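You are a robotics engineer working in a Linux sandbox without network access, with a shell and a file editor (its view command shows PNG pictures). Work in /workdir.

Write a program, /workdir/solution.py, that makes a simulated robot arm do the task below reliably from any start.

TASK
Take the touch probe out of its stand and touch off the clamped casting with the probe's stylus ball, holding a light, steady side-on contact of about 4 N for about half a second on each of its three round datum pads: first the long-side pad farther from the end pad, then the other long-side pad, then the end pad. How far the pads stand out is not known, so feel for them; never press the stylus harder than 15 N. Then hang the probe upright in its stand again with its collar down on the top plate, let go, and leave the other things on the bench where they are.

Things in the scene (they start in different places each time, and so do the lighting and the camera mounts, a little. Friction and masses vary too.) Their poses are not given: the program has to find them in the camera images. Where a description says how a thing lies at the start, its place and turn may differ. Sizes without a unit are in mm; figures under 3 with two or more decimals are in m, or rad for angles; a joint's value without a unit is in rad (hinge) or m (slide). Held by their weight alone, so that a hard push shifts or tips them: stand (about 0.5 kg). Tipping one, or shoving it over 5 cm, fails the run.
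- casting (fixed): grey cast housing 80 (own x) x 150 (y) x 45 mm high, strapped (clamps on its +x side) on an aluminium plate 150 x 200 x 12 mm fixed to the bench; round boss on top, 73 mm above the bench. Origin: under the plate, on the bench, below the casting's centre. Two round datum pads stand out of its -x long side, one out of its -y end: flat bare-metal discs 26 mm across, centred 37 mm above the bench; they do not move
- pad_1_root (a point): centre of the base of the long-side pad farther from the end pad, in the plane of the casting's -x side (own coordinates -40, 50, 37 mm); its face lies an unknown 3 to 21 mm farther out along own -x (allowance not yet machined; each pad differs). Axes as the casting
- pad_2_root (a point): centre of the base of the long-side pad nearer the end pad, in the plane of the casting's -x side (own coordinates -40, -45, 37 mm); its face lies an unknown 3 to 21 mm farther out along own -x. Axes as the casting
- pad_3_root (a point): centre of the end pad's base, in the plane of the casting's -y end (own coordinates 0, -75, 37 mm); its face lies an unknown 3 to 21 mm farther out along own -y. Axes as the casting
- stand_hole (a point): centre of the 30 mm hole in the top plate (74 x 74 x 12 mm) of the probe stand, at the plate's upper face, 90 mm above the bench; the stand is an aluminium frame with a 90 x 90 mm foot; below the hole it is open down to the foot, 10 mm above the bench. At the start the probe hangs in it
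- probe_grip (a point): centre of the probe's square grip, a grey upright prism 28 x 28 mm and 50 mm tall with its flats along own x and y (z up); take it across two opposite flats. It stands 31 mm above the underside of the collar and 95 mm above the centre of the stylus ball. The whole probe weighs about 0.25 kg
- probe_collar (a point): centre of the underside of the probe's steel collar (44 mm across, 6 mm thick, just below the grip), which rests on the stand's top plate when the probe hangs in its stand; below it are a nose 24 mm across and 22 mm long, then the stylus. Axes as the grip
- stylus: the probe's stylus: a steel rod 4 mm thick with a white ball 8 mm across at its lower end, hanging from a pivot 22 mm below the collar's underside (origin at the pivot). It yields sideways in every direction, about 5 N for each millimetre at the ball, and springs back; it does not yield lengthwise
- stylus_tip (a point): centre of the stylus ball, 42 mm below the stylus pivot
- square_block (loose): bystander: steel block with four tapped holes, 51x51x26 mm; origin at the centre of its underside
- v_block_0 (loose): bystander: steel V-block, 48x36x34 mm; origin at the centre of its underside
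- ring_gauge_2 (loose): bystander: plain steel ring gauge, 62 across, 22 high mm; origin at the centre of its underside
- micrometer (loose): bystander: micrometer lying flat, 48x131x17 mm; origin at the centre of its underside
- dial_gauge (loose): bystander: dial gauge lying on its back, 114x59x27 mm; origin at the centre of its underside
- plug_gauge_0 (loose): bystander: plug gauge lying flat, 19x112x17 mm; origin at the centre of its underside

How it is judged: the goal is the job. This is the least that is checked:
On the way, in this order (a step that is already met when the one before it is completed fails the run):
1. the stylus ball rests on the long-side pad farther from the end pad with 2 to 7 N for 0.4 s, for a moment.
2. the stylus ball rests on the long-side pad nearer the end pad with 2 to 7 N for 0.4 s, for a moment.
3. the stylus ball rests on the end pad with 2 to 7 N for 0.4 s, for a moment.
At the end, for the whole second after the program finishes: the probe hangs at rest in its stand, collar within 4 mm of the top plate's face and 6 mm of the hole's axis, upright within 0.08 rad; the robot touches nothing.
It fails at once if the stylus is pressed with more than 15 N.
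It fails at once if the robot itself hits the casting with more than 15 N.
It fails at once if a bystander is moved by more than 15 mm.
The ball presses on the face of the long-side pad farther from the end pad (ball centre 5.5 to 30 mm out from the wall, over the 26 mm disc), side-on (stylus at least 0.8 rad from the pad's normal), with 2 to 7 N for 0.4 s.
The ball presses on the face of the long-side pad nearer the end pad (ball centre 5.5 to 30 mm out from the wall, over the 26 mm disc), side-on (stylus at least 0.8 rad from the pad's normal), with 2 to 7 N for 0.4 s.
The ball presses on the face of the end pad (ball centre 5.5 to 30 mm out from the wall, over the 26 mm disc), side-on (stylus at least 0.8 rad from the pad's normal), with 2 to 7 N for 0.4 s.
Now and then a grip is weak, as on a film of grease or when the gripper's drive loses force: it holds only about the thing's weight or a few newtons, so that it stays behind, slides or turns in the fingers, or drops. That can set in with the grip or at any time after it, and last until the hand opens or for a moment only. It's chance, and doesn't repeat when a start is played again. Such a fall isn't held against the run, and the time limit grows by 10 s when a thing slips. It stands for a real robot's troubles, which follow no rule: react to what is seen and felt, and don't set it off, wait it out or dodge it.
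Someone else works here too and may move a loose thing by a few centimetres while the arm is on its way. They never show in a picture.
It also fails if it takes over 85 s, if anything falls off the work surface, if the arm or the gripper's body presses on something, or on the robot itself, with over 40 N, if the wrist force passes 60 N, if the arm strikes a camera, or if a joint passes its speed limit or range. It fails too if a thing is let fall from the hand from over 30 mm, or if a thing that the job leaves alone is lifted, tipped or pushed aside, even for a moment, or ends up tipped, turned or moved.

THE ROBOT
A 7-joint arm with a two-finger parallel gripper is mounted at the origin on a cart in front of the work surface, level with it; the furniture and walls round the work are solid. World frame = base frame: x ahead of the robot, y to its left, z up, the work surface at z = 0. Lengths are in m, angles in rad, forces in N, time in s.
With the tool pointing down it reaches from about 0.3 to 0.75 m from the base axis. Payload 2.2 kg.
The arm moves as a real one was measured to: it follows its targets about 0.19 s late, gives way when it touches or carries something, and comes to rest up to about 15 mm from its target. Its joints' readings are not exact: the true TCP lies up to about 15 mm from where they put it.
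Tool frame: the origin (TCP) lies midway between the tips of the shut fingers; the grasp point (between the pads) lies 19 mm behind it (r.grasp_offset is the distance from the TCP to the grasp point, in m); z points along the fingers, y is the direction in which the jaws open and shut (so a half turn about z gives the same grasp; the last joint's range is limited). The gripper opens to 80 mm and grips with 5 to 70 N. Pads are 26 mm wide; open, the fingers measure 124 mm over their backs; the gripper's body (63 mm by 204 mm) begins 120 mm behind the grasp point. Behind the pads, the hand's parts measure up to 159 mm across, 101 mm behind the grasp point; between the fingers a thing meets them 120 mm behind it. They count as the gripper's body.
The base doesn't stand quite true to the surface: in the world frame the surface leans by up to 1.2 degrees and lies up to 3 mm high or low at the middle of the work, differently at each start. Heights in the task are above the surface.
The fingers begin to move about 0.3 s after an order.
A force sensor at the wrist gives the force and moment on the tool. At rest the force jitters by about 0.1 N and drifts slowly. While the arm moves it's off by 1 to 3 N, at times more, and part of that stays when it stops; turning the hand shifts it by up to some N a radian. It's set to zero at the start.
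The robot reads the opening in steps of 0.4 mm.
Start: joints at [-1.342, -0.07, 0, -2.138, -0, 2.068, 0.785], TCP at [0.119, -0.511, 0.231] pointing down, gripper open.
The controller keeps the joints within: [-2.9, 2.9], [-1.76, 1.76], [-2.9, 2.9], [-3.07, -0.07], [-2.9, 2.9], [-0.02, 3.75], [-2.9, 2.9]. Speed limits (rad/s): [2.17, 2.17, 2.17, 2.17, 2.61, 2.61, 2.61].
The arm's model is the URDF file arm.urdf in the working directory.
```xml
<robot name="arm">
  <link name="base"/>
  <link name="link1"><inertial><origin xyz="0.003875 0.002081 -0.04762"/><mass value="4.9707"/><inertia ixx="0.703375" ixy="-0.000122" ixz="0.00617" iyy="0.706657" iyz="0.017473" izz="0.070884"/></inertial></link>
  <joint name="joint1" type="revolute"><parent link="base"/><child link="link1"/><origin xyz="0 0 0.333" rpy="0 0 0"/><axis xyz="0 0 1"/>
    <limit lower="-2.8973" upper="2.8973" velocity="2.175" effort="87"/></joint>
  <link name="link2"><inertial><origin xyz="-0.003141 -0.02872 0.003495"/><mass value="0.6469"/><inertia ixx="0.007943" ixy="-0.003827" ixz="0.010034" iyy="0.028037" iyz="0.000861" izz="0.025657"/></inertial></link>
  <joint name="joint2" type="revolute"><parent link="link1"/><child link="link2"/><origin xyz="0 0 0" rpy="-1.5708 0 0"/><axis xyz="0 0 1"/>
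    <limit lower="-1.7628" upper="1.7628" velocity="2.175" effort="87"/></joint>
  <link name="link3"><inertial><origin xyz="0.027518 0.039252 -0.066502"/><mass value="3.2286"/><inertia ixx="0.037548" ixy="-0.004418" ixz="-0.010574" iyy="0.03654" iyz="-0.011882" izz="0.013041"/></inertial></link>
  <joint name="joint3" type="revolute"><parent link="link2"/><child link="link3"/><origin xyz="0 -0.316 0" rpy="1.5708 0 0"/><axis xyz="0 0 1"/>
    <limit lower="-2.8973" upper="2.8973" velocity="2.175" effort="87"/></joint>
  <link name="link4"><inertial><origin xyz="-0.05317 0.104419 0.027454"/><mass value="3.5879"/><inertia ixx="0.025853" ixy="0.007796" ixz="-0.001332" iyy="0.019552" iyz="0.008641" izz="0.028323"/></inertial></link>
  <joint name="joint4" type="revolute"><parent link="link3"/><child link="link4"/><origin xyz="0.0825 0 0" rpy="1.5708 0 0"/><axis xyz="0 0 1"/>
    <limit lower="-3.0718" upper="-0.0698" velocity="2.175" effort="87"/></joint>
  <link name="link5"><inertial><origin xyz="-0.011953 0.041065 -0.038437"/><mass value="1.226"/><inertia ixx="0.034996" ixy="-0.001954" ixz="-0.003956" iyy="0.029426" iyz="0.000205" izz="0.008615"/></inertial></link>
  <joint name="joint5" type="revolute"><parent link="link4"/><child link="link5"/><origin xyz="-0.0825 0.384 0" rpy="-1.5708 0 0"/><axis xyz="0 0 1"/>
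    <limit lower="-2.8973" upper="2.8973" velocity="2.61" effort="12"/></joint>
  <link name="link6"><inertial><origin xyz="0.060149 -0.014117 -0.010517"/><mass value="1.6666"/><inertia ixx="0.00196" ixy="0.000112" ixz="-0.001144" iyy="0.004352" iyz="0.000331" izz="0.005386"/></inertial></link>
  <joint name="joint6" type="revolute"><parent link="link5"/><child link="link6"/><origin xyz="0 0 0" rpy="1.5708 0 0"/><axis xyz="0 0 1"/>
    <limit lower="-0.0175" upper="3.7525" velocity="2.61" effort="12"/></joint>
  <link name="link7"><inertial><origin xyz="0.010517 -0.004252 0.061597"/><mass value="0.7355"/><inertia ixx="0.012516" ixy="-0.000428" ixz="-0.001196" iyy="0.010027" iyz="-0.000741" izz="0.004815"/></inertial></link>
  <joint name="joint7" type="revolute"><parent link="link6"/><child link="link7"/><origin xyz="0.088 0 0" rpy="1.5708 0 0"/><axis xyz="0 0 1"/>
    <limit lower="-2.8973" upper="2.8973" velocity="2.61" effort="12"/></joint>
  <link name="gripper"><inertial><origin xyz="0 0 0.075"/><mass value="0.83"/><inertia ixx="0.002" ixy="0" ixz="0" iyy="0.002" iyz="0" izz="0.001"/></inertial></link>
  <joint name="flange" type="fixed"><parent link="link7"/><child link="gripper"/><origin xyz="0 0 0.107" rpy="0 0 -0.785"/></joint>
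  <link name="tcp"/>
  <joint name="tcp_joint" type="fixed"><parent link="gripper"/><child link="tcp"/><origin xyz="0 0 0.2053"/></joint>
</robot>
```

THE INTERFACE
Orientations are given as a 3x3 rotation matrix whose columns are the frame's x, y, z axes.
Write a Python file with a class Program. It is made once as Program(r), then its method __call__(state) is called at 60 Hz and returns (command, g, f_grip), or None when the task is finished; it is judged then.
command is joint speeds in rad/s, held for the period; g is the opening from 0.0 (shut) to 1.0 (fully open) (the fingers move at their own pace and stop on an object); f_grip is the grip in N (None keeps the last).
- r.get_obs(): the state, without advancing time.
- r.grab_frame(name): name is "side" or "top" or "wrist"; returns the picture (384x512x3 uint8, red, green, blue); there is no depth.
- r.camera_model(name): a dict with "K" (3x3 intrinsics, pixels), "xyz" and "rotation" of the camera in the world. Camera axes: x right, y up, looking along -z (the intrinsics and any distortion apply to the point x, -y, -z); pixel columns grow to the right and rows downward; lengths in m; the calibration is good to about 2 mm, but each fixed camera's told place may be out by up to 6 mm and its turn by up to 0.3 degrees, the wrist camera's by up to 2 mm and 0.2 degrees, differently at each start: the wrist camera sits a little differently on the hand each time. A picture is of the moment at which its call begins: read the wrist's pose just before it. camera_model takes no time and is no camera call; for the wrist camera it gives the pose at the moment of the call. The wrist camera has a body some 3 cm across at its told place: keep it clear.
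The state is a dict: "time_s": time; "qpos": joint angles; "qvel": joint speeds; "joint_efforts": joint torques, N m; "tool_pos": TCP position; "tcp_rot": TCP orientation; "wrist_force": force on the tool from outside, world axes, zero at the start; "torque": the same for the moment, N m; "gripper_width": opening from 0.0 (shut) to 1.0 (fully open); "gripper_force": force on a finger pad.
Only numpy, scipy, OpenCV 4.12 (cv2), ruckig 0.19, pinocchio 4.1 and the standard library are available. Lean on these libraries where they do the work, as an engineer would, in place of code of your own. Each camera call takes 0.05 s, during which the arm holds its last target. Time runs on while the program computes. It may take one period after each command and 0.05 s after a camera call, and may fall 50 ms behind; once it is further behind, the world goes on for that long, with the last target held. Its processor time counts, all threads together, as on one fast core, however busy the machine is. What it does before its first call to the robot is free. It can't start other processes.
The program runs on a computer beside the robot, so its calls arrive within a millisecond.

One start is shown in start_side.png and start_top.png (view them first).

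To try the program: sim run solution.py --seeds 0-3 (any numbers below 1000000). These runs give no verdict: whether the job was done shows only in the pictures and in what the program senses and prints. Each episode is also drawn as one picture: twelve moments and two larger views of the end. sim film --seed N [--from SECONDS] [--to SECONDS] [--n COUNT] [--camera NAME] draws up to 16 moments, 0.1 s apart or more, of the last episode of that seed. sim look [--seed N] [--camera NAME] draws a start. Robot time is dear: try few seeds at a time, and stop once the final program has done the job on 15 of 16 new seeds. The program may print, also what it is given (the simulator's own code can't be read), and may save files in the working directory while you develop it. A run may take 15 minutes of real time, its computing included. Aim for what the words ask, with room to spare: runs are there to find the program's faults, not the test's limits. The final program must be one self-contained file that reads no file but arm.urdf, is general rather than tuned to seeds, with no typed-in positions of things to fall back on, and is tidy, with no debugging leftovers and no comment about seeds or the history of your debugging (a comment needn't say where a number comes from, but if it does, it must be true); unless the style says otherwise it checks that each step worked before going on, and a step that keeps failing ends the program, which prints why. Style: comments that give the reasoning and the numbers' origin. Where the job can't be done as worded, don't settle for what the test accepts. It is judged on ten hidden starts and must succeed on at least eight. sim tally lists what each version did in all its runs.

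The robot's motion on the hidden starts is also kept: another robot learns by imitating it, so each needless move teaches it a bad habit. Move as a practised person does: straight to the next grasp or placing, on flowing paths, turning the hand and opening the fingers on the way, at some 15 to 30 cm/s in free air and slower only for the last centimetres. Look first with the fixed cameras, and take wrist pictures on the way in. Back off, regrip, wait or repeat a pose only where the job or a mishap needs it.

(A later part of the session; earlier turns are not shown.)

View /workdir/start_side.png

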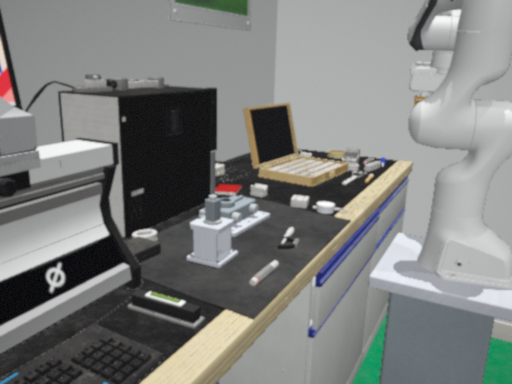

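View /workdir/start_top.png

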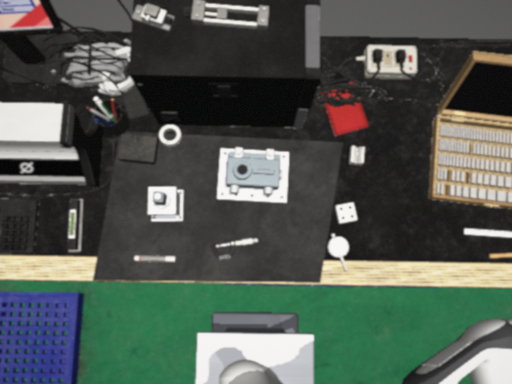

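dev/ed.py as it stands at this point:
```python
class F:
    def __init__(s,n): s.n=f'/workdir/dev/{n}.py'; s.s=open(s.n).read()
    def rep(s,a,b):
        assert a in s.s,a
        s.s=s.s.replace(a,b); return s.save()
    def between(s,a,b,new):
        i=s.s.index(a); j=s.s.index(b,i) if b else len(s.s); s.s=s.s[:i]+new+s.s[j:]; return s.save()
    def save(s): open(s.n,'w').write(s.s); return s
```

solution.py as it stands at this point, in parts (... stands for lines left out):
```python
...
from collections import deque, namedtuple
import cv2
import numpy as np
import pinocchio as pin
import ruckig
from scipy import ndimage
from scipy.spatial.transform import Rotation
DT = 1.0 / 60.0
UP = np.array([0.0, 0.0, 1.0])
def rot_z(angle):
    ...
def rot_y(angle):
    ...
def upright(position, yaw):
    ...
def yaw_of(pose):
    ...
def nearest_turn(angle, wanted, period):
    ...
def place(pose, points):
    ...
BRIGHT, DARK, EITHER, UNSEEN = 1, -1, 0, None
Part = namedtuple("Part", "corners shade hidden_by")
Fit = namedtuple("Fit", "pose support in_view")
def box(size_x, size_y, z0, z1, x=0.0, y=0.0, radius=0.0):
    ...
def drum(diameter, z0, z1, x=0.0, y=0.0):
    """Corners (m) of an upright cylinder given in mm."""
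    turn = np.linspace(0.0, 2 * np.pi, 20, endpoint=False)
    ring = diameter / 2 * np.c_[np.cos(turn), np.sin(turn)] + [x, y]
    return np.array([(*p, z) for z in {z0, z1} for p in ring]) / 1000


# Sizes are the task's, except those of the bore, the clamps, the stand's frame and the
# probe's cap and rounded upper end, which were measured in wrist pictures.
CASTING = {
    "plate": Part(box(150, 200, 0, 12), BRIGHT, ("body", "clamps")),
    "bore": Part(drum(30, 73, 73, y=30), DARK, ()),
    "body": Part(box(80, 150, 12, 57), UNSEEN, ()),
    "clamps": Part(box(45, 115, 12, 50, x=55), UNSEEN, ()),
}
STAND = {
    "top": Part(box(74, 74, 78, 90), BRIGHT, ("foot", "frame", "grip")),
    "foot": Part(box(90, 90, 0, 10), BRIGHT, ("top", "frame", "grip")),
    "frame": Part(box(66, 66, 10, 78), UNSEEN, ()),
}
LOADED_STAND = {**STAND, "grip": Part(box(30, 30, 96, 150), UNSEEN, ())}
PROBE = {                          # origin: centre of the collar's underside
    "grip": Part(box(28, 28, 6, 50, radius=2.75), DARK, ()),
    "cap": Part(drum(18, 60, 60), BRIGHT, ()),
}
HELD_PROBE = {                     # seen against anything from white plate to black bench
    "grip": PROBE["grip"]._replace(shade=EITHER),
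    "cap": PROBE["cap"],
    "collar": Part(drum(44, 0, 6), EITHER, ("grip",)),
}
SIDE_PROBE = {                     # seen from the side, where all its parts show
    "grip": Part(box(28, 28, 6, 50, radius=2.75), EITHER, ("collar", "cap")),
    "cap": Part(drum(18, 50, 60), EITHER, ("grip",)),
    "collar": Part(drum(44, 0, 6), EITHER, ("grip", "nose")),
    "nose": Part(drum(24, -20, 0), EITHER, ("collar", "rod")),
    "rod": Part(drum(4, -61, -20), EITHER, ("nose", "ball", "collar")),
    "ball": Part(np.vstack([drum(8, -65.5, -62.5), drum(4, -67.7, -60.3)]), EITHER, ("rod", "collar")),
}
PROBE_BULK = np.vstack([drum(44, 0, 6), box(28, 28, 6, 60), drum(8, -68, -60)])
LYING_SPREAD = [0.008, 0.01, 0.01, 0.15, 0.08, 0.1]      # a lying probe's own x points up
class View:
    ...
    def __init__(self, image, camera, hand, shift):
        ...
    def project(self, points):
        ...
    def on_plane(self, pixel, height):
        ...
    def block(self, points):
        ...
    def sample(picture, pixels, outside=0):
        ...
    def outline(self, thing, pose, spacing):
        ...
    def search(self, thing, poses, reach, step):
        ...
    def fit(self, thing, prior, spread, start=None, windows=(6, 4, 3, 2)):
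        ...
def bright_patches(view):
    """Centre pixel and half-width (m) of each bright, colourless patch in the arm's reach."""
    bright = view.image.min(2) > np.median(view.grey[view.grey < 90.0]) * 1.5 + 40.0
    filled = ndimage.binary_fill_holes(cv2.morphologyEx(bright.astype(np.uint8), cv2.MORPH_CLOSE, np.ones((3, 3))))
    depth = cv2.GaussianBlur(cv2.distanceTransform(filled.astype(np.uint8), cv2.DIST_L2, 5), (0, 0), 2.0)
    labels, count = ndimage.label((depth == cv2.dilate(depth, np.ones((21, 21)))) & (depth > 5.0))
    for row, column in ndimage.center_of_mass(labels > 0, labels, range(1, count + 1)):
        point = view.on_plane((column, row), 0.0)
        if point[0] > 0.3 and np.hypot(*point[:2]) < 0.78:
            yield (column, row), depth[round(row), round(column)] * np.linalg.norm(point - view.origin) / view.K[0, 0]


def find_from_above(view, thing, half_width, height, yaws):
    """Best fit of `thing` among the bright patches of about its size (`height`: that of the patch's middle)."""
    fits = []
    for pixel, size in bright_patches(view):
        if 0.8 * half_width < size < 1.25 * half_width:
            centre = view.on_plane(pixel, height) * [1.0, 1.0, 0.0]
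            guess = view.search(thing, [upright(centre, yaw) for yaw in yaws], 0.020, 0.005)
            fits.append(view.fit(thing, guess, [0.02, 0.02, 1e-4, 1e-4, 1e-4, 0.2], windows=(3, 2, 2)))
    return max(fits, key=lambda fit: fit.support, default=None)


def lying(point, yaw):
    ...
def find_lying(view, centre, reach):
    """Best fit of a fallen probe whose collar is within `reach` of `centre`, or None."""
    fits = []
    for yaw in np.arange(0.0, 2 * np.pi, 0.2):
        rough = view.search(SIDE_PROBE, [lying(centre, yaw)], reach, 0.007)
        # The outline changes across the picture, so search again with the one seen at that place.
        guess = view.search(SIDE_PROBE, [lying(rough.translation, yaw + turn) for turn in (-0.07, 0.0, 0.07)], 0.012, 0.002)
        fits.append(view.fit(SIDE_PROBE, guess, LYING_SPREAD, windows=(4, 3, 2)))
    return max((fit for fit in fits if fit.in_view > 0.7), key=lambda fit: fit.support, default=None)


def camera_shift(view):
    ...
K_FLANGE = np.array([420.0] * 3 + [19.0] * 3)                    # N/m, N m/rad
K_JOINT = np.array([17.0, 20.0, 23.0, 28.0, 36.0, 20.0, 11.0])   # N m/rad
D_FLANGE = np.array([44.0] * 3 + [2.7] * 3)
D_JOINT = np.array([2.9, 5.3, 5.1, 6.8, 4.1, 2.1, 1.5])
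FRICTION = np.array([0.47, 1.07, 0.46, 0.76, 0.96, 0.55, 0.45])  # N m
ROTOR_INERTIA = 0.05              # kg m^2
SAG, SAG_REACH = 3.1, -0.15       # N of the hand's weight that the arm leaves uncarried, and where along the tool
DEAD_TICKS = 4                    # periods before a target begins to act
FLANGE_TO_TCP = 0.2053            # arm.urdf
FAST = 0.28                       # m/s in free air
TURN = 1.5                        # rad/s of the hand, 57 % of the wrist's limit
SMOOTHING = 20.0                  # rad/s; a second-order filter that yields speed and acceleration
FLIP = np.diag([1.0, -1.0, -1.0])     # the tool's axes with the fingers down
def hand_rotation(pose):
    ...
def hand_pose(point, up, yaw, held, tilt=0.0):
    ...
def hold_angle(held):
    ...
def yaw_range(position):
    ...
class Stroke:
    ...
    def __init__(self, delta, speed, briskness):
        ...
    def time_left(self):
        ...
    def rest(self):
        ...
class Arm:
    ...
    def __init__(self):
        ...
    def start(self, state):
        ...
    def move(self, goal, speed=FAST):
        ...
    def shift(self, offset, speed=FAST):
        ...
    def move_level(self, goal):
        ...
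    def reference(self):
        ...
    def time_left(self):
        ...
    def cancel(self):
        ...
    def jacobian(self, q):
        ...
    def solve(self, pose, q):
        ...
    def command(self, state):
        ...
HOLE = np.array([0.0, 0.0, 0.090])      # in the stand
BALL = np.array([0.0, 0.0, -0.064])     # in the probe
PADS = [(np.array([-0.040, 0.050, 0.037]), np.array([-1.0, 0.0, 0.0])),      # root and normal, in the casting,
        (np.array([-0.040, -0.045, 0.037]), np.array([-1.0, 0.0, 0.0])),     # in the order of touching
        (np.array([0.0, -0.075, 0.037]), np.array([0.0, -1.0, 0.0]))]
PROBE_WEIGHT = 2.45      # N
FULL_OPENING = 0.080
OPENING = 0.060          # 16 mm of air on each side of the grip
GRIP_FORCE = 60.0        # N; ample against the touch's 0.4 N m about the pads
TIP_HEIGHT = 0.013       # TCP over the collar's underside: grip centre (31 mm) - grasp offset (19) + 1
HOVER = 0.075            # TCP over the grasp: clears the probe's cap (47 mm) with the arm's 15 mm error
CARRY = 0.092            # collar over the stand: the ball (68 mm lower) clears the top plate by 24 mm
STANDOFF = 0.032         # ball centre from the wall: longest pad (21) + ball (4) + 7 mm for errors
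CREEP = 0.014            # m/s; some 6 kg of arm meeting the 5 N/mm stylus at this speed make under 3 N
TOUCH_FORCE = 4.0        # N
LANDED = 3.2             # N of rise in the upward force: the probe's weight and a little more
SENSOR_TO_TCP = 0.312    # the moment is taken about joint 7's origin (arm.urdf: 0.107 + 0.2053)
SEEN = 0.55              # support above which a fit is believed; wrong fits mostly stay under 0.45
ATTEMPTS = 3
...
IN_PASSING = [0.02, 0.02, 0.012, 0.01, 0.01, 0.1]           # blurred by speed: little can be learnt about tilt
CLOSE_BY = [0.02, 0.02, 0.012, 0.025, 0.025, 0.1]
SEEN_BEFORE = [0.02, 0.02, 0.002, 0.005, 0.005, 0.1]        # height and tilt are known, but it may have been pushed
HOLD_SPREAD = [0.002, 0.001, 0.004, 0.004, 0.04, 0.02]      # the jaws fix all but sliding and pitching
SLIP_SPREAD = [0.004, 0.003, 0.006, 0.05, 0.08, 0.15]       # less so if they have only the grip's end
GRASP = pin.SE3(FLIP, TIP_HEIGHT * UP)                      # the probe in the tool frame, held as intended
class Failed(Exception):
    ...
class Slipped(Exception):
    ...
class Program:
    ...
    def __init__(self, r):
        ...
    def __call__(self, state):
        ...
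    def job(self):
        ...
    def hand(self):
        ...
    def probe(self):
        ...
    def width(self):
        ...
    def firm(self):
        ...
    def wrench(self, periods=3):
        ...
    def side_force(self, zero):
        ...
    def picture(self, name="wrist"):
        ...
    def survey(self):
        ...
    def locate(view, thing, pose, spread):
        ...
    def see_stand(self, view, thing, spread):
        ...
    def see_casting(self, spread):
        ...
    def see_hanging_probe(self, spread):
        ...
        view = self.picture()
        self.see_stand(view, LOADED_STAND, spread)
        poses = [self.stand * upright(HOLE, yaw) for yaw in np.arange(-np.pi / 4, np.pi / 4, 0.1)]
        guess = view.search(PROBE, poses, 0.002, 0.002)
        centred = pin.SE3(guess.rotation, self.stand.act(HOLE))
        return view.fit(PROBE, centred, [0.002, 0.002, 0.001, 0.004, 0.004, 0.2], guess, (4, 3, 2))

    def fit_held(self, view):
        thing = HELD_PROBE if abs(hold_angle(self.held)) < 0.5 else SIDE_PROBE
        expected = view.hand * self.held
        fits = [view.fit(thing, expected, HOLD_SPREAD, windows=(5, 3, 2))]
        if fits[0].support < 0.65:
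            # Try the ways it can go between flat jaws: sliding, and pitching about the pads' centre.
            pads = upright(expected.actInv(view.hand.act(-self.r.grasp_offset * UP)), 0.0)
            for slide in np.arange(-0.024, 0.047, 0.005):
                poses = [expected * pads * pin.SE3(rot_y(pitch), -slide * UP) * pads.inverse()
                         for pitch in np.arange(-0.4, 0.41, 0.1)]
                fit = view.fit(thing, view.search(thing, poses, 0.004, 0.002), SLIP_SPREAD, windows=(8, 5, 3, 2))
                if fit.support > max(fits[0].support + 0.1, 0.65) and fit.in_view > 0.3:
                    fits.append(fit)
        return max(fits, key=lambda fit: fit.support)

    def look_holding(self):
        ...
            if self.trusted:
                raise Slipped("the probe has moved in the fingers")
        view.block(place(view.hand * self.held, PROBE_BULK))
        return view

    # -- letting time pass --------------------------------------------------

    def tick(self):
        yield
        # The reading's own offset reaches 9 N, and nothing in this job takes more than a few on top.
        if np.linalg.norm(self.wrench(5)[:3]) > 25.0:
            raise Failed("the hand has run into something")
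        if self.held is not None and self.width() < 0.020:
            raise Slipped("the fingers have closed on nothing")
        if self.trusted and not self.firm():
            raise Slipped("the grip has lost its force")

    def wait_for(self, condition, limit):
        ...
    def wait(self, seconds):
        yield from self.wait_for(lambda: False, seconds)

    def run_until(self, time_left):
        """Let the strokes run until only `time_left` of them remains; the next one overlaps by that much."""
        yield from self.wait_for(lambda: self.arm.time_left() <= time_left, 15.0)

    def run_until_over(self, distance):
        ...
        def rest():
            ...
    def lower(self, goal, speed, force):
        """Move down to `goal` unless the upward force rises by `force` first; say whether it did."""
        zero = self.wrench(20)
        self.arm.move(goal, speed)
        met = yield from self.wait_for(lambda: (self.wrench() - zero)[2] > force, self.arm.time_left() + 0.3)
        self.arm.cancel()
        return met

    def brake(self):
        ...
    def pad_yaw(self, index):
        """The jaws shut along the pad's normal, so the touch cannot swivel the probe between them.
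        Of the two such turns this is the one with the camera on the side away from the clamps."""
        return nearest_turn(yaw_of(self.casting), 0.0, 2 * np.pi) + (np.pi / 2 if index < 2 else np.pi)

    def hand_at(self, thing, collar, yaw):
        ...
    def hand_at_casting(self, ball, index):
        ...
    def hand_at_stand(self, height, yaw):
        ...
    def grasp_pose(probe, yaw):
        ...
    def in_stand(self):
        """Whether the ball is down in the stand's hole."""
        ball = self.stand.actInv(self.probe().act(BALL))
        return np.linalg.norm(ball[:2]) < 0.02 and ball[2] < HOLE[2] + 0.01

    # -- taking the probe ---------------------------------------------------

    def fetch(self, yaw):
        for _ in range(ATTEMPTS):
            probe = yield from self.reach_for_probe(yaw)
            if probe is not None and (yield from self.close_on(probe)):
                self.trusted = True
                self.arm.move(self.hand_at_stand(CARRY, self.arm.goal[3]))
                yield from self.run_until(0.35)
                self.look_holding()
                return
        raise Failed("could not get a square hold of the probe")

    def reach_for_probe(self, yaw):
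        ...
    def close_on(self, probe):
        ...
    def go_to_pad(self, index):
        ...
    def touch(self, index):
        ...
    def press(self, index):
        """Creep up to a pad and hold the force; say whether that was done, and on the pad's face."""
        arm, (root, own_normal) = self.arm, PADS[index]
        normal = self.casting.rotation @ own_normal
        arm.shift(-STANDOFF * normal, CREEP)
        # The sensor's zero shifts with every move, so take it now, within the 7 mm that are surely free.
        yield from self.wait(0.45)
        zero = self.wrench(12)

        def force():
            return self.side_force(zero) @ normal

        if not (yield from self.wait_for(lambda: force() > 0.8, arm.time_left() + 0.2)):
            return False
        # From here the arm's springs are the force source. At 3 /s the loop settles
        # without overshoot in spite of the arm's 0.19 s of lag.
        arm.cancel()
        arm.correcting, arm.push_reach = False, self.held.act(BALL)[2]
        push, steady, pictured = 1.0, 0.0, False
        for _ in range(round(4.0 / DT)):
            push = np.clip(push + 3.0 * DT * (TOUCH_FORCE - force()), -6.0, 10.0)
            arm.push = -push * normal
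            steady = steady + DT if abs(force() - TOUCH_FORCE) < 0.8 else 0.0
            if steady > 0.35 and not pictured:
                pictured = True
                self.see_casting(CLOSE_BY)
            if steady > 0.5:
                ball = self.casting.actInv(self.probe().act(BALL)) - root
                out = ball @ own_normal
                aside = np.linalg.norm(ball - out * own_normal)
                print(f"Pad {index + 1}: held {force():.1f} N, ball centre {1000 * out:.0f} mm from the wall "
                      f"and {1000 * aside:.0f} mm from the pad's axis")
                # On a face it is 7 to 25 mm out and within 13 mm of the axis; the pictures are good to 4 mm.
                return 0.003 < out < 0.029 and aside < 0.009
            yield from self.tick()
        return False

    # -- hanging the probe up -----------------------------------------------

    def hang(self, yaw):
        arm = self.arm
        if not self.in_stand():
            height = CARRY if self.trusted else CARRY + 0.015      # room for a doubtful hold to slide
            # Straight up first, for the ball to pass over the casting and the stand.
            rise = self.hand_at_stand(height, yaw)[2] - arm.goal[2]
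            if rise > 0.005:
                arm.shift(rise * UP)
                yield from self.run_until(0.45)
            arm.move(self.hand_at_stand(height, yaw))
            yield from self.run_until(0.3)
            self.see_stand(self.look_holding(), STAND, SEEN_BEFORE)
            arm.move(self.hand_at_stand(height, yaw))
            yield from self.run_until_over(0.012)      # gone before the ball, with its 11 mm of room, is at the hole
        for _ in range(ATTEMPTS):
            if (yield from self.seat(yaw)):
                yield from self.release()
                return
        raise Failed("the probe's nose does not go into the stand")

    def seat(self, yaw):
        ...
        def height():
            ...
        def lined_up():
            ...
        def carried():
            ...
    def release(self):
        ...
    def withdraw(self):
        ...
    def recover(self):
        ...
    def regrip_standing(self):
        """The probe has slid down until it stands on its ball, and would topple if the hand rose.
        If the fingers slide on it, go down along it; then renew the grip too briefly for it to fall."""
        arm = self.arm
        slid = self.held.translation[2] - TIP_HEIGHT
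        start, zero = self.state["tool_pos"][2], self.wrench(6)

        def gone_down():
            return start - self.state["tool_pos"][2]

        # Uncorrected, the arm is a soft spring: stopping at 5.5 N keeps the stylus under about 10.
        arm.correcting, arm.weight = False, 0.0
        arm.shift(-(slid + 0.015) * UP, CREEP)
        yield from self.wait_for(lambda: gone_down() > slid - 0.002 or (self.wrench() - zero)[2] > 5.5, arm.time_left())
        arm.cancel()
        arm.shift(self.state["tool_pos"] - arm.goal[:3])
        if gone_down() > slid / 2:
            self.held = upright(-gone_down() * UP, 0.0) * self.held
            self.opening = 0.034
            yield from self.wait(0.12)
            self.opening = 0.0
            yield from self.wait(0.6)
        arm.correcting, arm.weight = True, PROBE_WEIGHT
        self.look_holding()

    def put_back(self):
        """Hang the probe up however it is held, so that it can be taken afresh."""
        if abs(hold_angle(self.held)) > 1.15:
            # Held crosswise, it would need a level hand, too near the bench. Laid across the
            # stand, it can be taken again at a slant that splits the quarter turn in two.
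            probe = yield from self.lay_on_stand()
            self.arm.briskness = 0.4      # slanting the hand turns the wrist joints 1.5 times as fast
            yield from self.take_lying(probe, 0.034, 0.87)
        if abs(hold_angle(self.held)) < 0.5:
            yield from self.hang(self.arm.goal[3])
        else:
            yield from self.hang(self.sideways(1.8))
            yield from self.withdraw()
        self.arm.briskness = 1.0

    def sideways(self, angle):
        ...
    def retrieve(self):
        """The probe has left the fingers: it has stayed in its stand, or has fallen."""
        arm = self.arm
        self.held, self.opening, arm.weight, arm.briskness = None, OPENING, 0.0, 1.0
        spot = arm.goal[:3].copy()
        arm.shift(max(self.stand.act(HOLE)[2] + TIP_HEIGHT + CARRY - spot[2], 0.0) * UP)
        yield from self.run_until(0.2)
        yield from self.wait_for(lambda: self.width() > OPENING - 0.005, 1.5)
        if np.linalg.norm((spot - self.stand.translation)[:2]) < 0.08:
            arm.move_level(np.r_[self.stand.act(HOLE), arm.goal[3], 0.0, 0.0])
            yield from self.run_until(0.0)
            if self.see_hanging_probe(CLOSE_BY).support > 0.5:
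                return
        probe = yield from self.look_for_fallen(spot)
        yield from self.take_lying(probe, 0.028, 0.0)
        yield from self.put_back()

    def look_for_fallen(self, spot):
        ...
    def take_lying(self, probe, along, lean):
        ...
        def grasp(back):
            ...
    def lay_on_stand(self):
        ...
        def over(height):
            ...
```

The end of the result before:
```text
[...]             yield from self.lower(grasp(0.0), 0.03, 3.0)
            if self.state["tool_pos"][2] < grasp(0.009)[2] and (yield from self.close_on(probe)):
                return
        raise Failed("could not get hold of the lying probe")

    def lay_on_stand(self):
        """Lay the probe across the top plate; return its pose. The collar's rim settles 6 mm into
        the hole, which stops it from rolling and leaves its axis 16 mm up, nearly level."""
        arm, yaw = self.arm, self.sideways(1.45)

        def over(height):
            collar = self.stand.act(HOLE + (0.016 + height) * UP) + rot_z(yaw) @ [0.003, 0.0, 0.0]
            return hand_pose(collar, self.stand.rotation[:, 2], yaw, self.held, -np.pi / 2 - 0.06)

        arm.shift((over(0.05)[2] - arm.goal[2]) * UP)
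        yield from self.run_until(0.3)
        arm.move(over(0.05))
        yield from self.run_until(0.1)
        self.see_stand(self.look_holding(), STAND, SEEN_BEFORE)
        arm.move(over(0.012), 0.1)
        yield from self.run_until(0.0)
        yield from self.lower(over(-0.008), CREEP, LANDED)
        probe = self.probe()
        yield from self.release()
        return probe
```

```bash
cd /workdir/dev; python3 - <<'E'
from ed import F
s=F('part_see')
s.between("# Sizes are the task's","CASTING =",'''# Sizes are the task's. Those it does not give (bore, clamps, stand frame, the probe's cap,
# and where the edges of grip and nose appear to end) are estimated from wrist pictures.
''')
s.rep('''        guess = view.search(SIDE_PROBE, [lying(rough.translation, yaw + turn) for turn in (-0.07, 0.0, 0.07)], 0.012, 0.002)
''','''        near = [lying(rough.translation, yaw + turn) for turn in (-0.07, 0.0, 0.07)]
        guess = view.search(SIDE_PROBE, near, 0.012, 0.002)
''')
s.rep('''    bright = view.image''','''    # Aluminium stays well above the dark bench's level even in shadow.
    bright = view.image''')
s.rep('''`height`: that of the patch's middle)."""''','''`height`: that of the patch's middle).
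    `half_width` is the radius of the largest circle in the thing's outline as this camera shows it."""''')
t=F('part_task')
t.rep("Of the two such turns this is the one with the camera on the side away from the clamps.","At the end pad this also turns the camera towards the robot, clear of the equipment behind the casting.")
t.rep("# without overshoot in spite","# with little overshoot in spite").rep("stopping at 5.5 N keeps the stylus under about 10.","stopping at 5.5 N leaves ample room to the stylus's 15.")
t.rep('''rises by `force` first; say whether it did."""''','''rises by `force` first."""''').rep("        met = yield from self.wait_for","        yield from self.wait_for").rep("        return met\n","")
t.rep("    def fit_held(self, view):\n",'    def fit_held(self, view):\n        """Fit the probe between the fingers: where it is expected, or else wherever it may have slipped to."""\n')
t.rep("    def fetch(self, yaw):\n",'    def fetch(self, yaw):\n        """Take the probe by the flats nearest to `yaw` and start it straight up out of the stand."""\n')
t.rep("    def hang(self, yaw):\n",'    def hang(self, yaw):\n        """Carry the probe to the stand, set it down on its collar and let go."""\n')
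t.rep('''    def tick(self):
''','''    def tick(self):
        """Let one period pass, watching for a collision and for a failing grip."""
''')
t.rep("yield from self.take_lying(probe, 0.034, 0.87)","yield from self.take_lying(probe, 0.034, np.radians(50.0))")
t.rep("        yield from self.take_lying(probe, 0.028, 0.0)","        yield from self.take_lying(probe, 0.028, 0.0)      # the 26 mm pads then miss the collar by 9 mm")
E
cd ..; cat dev/part_head.py dev/part_see.py dev/part_arm.py dev/part_task.py > solution.py; awk 'length>120{print FNR": "length}' solution.py
for s in $(seq 500 579); do sim look --seed $s --camera top; done | awk '{print $2}' > dev/looks.txt
python3 - <<'E'
import pickle,sys; sys.path.insert(0,'/workdir')
from solution import *
m=pickle.load(open('data/s0.pkl','rb'))['top_m']; R=[]
for f in open('dev/looks.txt').read().split():
    v=View(cv2.imread(f)[...,::-1].copy(),m,None,np.zeros(3))
    c=find_from_above(v,CASTING,.073,.012,np.arange(0,2*np.pi,.13)); s=find_from_above(v,LOADED_STAND,.047,.05,np.arange(-np.pi/4,np.pi/4,.13))
    if not c or not s or min(c.support,s.support)<.75 or abs(yaw_of(c.pose))>.45: print(f,c and (c.support,yaw_of(c.pose)),s and s.support,[round(x[1]*1e3) for x in bright_patches(v)])
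    if c and s: R.append([c.support,s.support,*c.pose.translation[:2],yaw_of(c.pose),*s.pose.translation[:2]])
R=np.array(R); print(len(R),R.min(0).round(2),R.max(0).round(2))
E
```

```text
80 [ 0.78  0.83  0.52 -0.08 -0.35  0.43 -0.38] [1.   1.   0.66 0.08 0.36 0.56 0.37]
```

```bash
cd /workdir; md5sum solution.py; sim run solution.py --seeds 1000-1007 | tee dev/final1.log
```

```text
81d739d99e9b29e091843599f4983c3b  solution.py
seed 1000: ran (25.48 s, 0.08 s of it while the program computed)
  peaks (forces smoothed over 0.04 s; joint_speed as a share of its limit): {'wrist_N': 5.02, 'joint_speed': 0.65}
  printed:
    Pad 1: held 4.1 N, ball centre 15 mm from the wall and 0 mm from the pad's axis
    Pad 2: held 4.1 N, ball centre 10 mm from the wall and 1 mm from the pad's axis
    Pad 3: held 4.1 N, ball centre 18 mm from the wall and 1 mm from the pad's axis
    Done: the probe hangs in its stand
seed 1001: ran (22.25 s, 0.08 s of it while the program computed)
  peaks (forces smoothed over 0.04 s; joint_speed as a share of its limit): {'wrist_N': 4.64, 'joint_speed': 0.64}
  printed:
    Pad 1: held 4.1 N, ball centre 14 mm from the wall and 2 mm from the pad's axis
    Pad 2: held 4.1 N, ball centre 21 mm from the wall and 1 mm from the pad's axis
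    Pad 3: held 4.1 N, ball centre 19 mm from the wall and 2 mm from the pad's axis
    Done: the probe hangs in its stand
seed 1002: ran (23.41 s, 0.09 s of it while the program computed)
  peaks (forces smoothed over 0.04 s; joint_speed as a share of its limit): {'wrist_N': 4.67, 'joint_speed': 0.65}
  printed:
    Pad 1: held 4.1 N, ball centre 23 mm from the wall and 2 mm from the pad's axis
    Pad 2: held 4.1 N, ball centre 7 mm from the wall and 2 mm from the pad's axis
    Pad 3: held 4.1 N, ball centre 10 mm from the wall and 0 mm from the pad's axis
    Done: the probe hangs in its stand
seed 1003: ran (24.85 s, 0.18 s of it while the program computed)
  peaks (forces smoothed over 0.04 s; joint_speed as a share of its limit): {'wrist_N': 4.8, 'joint_speed': 0.64}
  printed:
    5.2 s: the grip has lost its force
    Pad 1: held 4.0 N, ball centre 10 mm from the wall and 0 mm from the pad's axis
    Pad 2: held 4.0 N, ball centre 16 mm from the wall and 1 mm from the pad's axis
    Pad 3: held 4.0 N, ball centre 7 mm from the wall and 1 mm from the pad's axis
    Done: the probe hangs in its stand
seed 1004: ran (26.24 s, 0.07 s of it while the program computed)
  peaks (forces smoothed over 0.04 s; joint_speed as a share of its limit): {'wrist_N': 4.72, 'joint_speed': 0.64}
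  printed:
    Pad 1: held 4.0 N, ball centre 10 mm from the wall and 1 mm from the pad's axis
    Pad 2: held 4.1 N, ball centre 10 mm from the wall and 1 mm from the pad's axis
    Pad 3: held 4.1 N, ball centre 10 mm from the wall and 0 mm from the pad's axis
    Done: the probe hangs in its stand
seed 1005: ran (23.64 s, 0.16 s of it while the program computed)
  peaks (forces smoothed over 0.04 s; joint_speed as a share of its limit): {'wrist_N': 4.81, 'joint_speed': 0.64}
  printed:
    Pad 1: held 4.0 N, ball centre 13 mm from the wall and 2 mm from the pad's axis
    Pad 2: held 4.1 N, ball centre 19 mm from the wall and 1 mm from the pad's axis
    Pad 3: held 4.1 N, ball centre 20 mm from the wall and 1 mm from the pad's axis
    Done: the probe hangs in its stand
seed 1006: ran (25.07 s, 0.12 s of it while the program computed)
  peaks (forces smoothed over 0.04 s; joint_speed as a share of its limit): {'wrist_N': 4.82, 'joint_speed': 0.65}
  printed:
    Pad 1: held 4.1 N, ball centre 23 mm from the wall and 1 mm from the pad's axis
    Pad 2: held 4.0 N, ball centre 9 mm from the wall and 1 mm from the pad's axis
    Pad 3: held 4.1 N, ball centre 14 mm from the wall and 0 mm from the pad's axis
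    Done: the probe hangs in its stand
seed 1007: ran (23.62 s, 0.07 s of it while the program computed)
  peaks (forces smoothed over 0.04 s; joint_speed as a share of its limit): {'wrist_N': 4.82, 'joint_speed': 0.66}
  printed:
    Pad 1: held 4.0 N, ball centre 22 mm from the wall and 1 mm from the pad's axis
    Pad 2: held 4.1 N, ball centre 19 mm from the wall and 1 mm from the pad's axis
    Pad 3: held 4.1 N, ball centre 17 mm from the wall and 1 mm from the pad's axis
    Done: the probe hangs in its stand
seed 1000 drawn, picture: /workdir/pics/film_67_1000.png
seed 1001 drawn, picture: /workdir/pics/film_67_1001.png
seed 1002 drawn, picture: /workdir/pics/film_67_1002.png
seed 1003 drawn, picture: /workdir/pics/film_67_1003.png
seed 1004 drawn, picture: /workdir/pics/film_67_1004.png
seed 1005 drawn, picture: /workdir/pics/film_67_1005.png
seed 1006 drawn, picture: /workdir/pics/film_67_1006.png
seed 1007 drawn, picture: /workdir/pics/film_67_1007.png
8 run
```

```bash
cd /workdir; sim run solution.py --seeds 1008-1015 | tee dev/final2.log; python3 - <<'E'
import cv2,glob,numpy as np
fs=sorted(glob.glob('/workdir/pics/film_*_10[01][0-9].png'),key=lambda f:f[-8:])
ims=[cv2.resize(cv2.imread(f)[675:],None,fx=.55,fy=.55,interpolation=cv2.INTER_AREA) for f in fs]; ims+=[0*ims[0]]*(-len(ims)%3)
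cv2.imwrite('/workdir/pics/m.png',np.vstack([np.hstack(ims[i:i+3]) for i in range(0,len(ims),3)]))
E
```

View /workdir/pics/m.png

```text
seed 1008: ran (26.68 s, 0.27 s of it while the program computed)
  peaks (forces smoothed over 0.04 s; joint_speed as a share of its limit): {'wrist_N': 4.63, 'joint_speed': 0.63}
  printed:
    Pad 1: held 4.1 N, ball centre 6 mm from the wall and 1 mm from the pad's axis
    Pad 2: held 4.1 N, ball centre 11 mm from the wall and 1 mm from the pad's axis
    Pad 3: held 4.1 N, ball centre 7 mm from the wall and 1 mm from the pad's axis
    Done: the probe hangs in its stand
seed 1009: ran (23.59 s, 0.07 s of it while the program computed)
  peaks (forces smoothed over 0.04 s; joint_speed as a share of its limit): {'wrist_N': 4.87, 'joint_speed': 0.65}
  printed:
    Pad 1: held 4.1 N, ball centre 23 mm from the wall and 1 mm from the pad's axis
    Pad 2: held 4.1 N, ball centre 15 mm from the wall and 1 mm from the pad's axis
    Pad 3: held 4.1 N, ball centre 23 mm from the wall and 0 mm from the pad's axis
    Done: the probe hangs in its stand
seed 1010: ran (24.53 s, 0.08 s of it while the program computed)
  peaks (forces smoothed over 0.04 s; joint_speed as a share of its limit): {'wrist_N': 4.93, 'joint_speed': 0.64}
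  printed:
    Pad 1: held 4.0 N, ball centre 6 mm from the wall and 2 mm from the pad's axis
    Pad 2: held 4.1 N, ball centre 7 mm from the wall and 2 mm from the pad's axis
    Pad 3: held 4.1 N, ball centre 14 mm from the wall and 1 mm from the pad's axis
    Done: the probe hangs in its stand
seed 1011: ran (24.37 s, 0.08 s of it while the program computed)
  peaks (forces smoothed over 0.04 s; joint_speed as a share of its limit): {'wrist_N': 4.93, 'joint_speed': 0.66}
  printed:
    Pad 1: held 4.0 N, ball centre 22 mm from the wall and 1 mm from the pad's axis
    Pad 2: held 4.1 N, ball centre 14 mm from the wall and 1 mm from the pad's axis
    Pad 3: held 4.1 N, ball centre 15 mm from the wall and 1 mm from the pad's axis
    Done: the probe hangs in its stand
seed 1012: ran (24.62 s, 0.07 s of it while the program computed)
  peaks (forces smoothed over 0.04 s; joint_speed as a share of its limit): {'wrist_N': 4.78, 'joint_speed': 0.64}
  printed:
    Pad 1: held 4.0 N, ball centre 6 mm from the wall and 1 mm from the pad's axis
    Pad 2: held 4.1 N, ball centre 16 mm from the wall and 1 mm from the pad's axis
    Pad 3: held 4.1 N, ball centre 22 mm from the wall and 3 mm from the pad's axis
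    Done: the probe hangs in its stand
seed 1013: ran (24.52 s, 0.07 s of it while the program computed)
  peaks (forces smoothed over 0.04 s; joint_speed as a share of its limit): {'wrist_N': 4.79, 'joint_speed': 0.65}
  printed:
    Pad 1: held 4.1 N, ball centre 17 mm from the wall and 0 mm from the pad's axis
    Pad 2: held 4.1 N, ball centre 12 mm from the wall and 1 mm from the pad's axis
    Pad 3: held 4.1 N, ball centre 18 mm from the wall and 1 mm from the pad's axis
    Done: the probe hangs in its stand
seed 1014: ran (23.0 s, 0.08 s of it while the program computed)
  peaks (forces smoothed over 0.04 s; joint_speed as a share of its limit): {'wrist_N': 5.24, 'joint_speed': 0.63}
  printed:
    Pad 1: held 4.0 N, ball centre 16 mm from the wall and 2 mm from the pad's axis
    Pad 2: held 4.1 N, ball centre 8 mm from the wall and 1 mm from the pad's axis
    Pad 3: held 4.1 N, ball centre 22 mm from the wall and 0 mm from the pad's axis
    Done: the probe hangs in its stand
seed 1015: ran (23.14 s, 0.07 s of it while the program computed)
  peaks (forces smoothed over 0.04 s; joint_speed as a share of its limit): {'wrist_N': 4.86, 'joint_speed': 0.66}
  printed:
    Pad 1: held 4.1 N, ball centre 20 mm from the wall and 1 mm from the pad's axis
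    Pad 2: held 4.1 N, ball centre 18 mm from the wall and 1 mm from the pad's axis
    Pad 3: held 4.1 N, ball centre 6 mm from the wall and 1 mm from the pad's axis
    Done: the probe hangs in its stand
seed 1008 drawn, picture: /workdir/pics/film_75_1008.png
seed 1009 drawn, picture: /workdir/pics/film_75_1009.png
seed 1010 drawn, picture: /workdir/pics/film_75_1010.png
seed 1011 drawn, picture: /workdir/pics/film_75_1011.png
seed 1012 drawn, picture: /workdir/pics/film_75_1012.png
seed 1013 drawn, picture: /workdir/pics/film_75_1013.png
seed 1014 drawn, picture: /workdir/pics/film_75_1014.png
seed 1015 drawn, picture: /workdir/pics/film_75_1015.png
8 run
```

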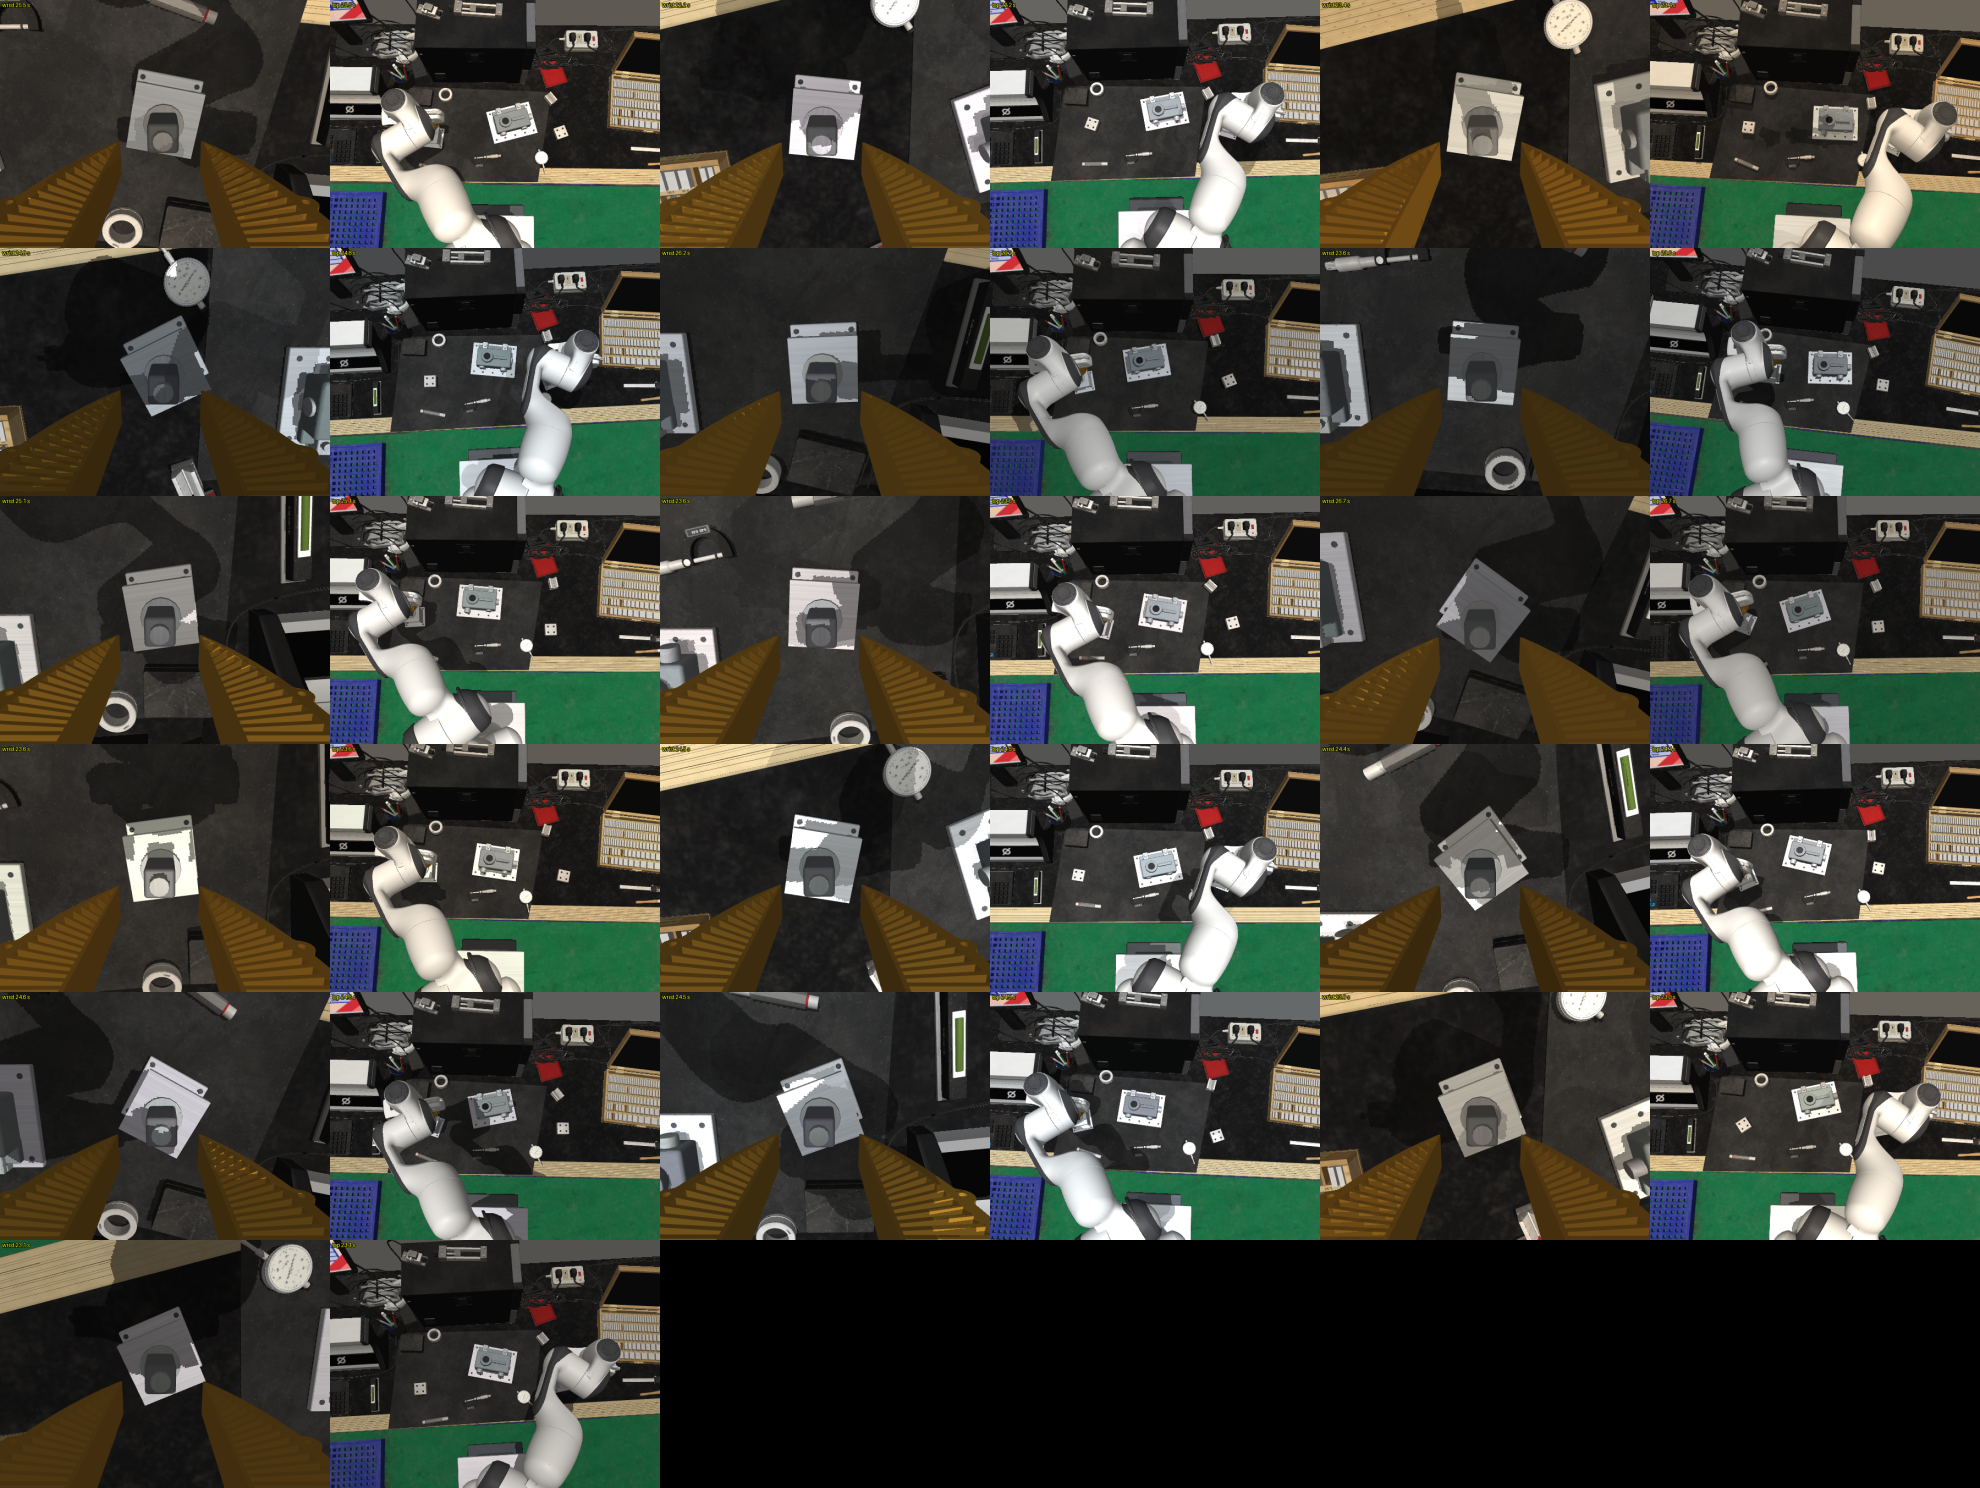

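```bash
cd /workdir; f=$(sim film --seed 1003 --from 4 --to 11.5 --n 16 --camera wrist | awk '{print $2}'); cp $f pics/m.png; sim tally; md5sum solution.py; grep -nE "seed|dbg|pickle|open\(" solution.py
```

View /workdir/pics/m.png

```text
version 1, dev/capture.py: 2 runs, on seeds 0-1; peak wrist force 0 N, highest fall 0 mm, largest shift of a thing to be left alone 0 mm
version 2, dev/capture.py: 24 runs, on seeds 0-23; peak wrist force 0 N, highest fall 0 mm, largest shift of a thing to be left alone 0 mm
version 3, dev/explore.py: 2 runs, on seeds 0-1; peak wrist force 2 N, highest fall 0 mm, largest shift of a thing to be left alone 0 mm
version 4, dev/logged.py: 2 runs, on seeds 0-1; peak wrist force 5 N, highest fall 0 mm, largest shift of a thing to be left alone 0 mm
version 5, dev/logged.py: 4 runs, on seeds 0-3; peak wrist force 8 N, highest fall 0 mm, largest shift of a thing to be left alone 0 mm
version 6, dev/logged.py: 4 runs, on seeds 4-7; peak wrist force 12 N, highest fall 38 mm, largest shift of a thing to be left alone 22 mm
version 7, dev/logged.py: 4 runs, on seeds 4-7; peak wrist force 6 N, highest fall 38 mm, largest shift of a thing to be left alone 14 mm
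version 8, dev/logged.py: 8 runs, on seeds 8-15; peak wrist force 8 N, highest fall 0 mm, largest shift of a thing to be left alone 0 mm
version 9, dev/logged.py: 4 runs, on seeds 16-19; peak wrist force 6 N, highest fall 76 mm, largest shift of a thing to be left alone 11 mm
version 10, dev/logged.py: 1 runs, on seeds 15; peak wrist force 5 N, highest fall 0 mm, largest shift of a thing to be left alone 0 mm
version 11, dev/logged.py: 4 runs, on seeds 20-23; peak wrist force 5 N, highest fall 0 mm, largest shift of a thing to be left alone 0 mm
version 12, solution.py as it stands: 16 runs, on seeds 1000-1015; peak wrist force 5 N, highest fall 0 mm, largest shift of a thing to be left alone 0 mm
81d739d99e9b29e091843599f4983c3b  solution.py
```

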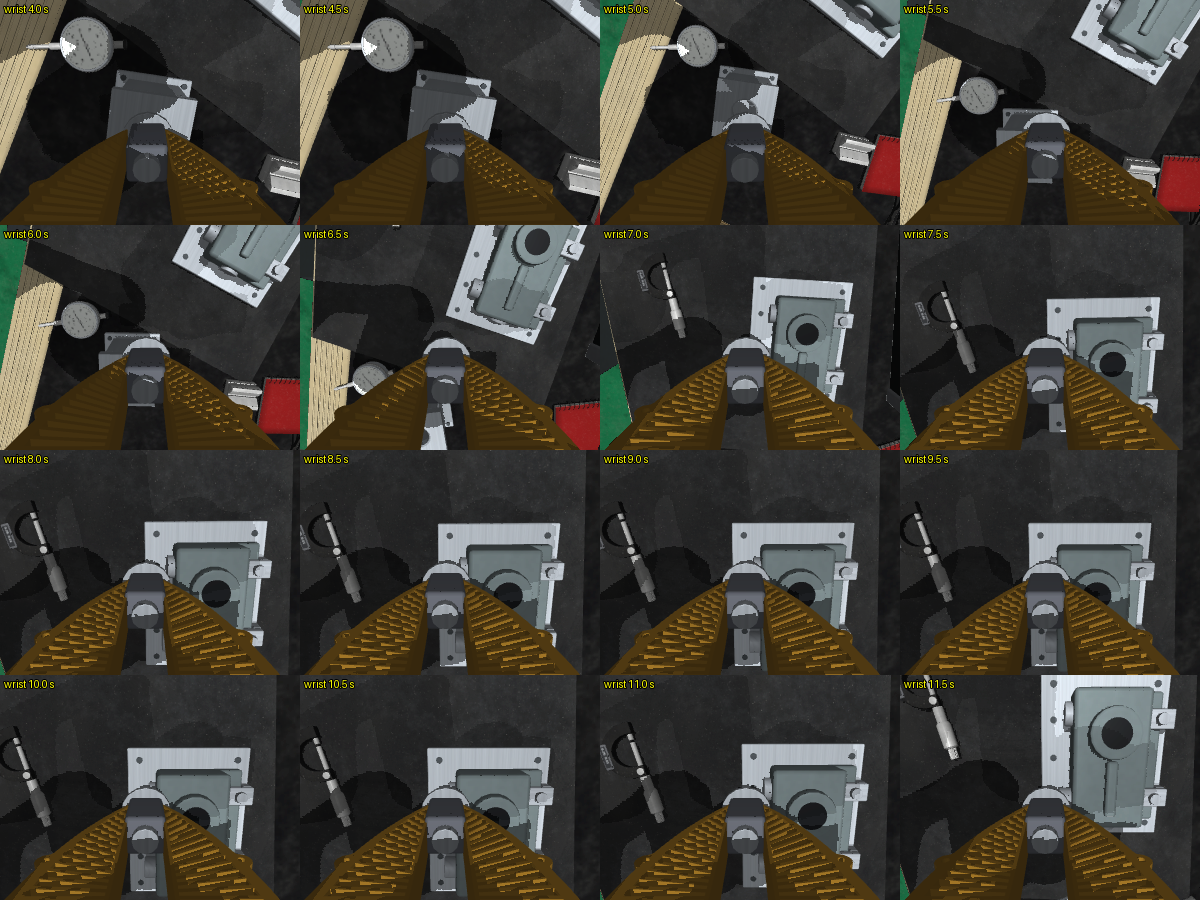

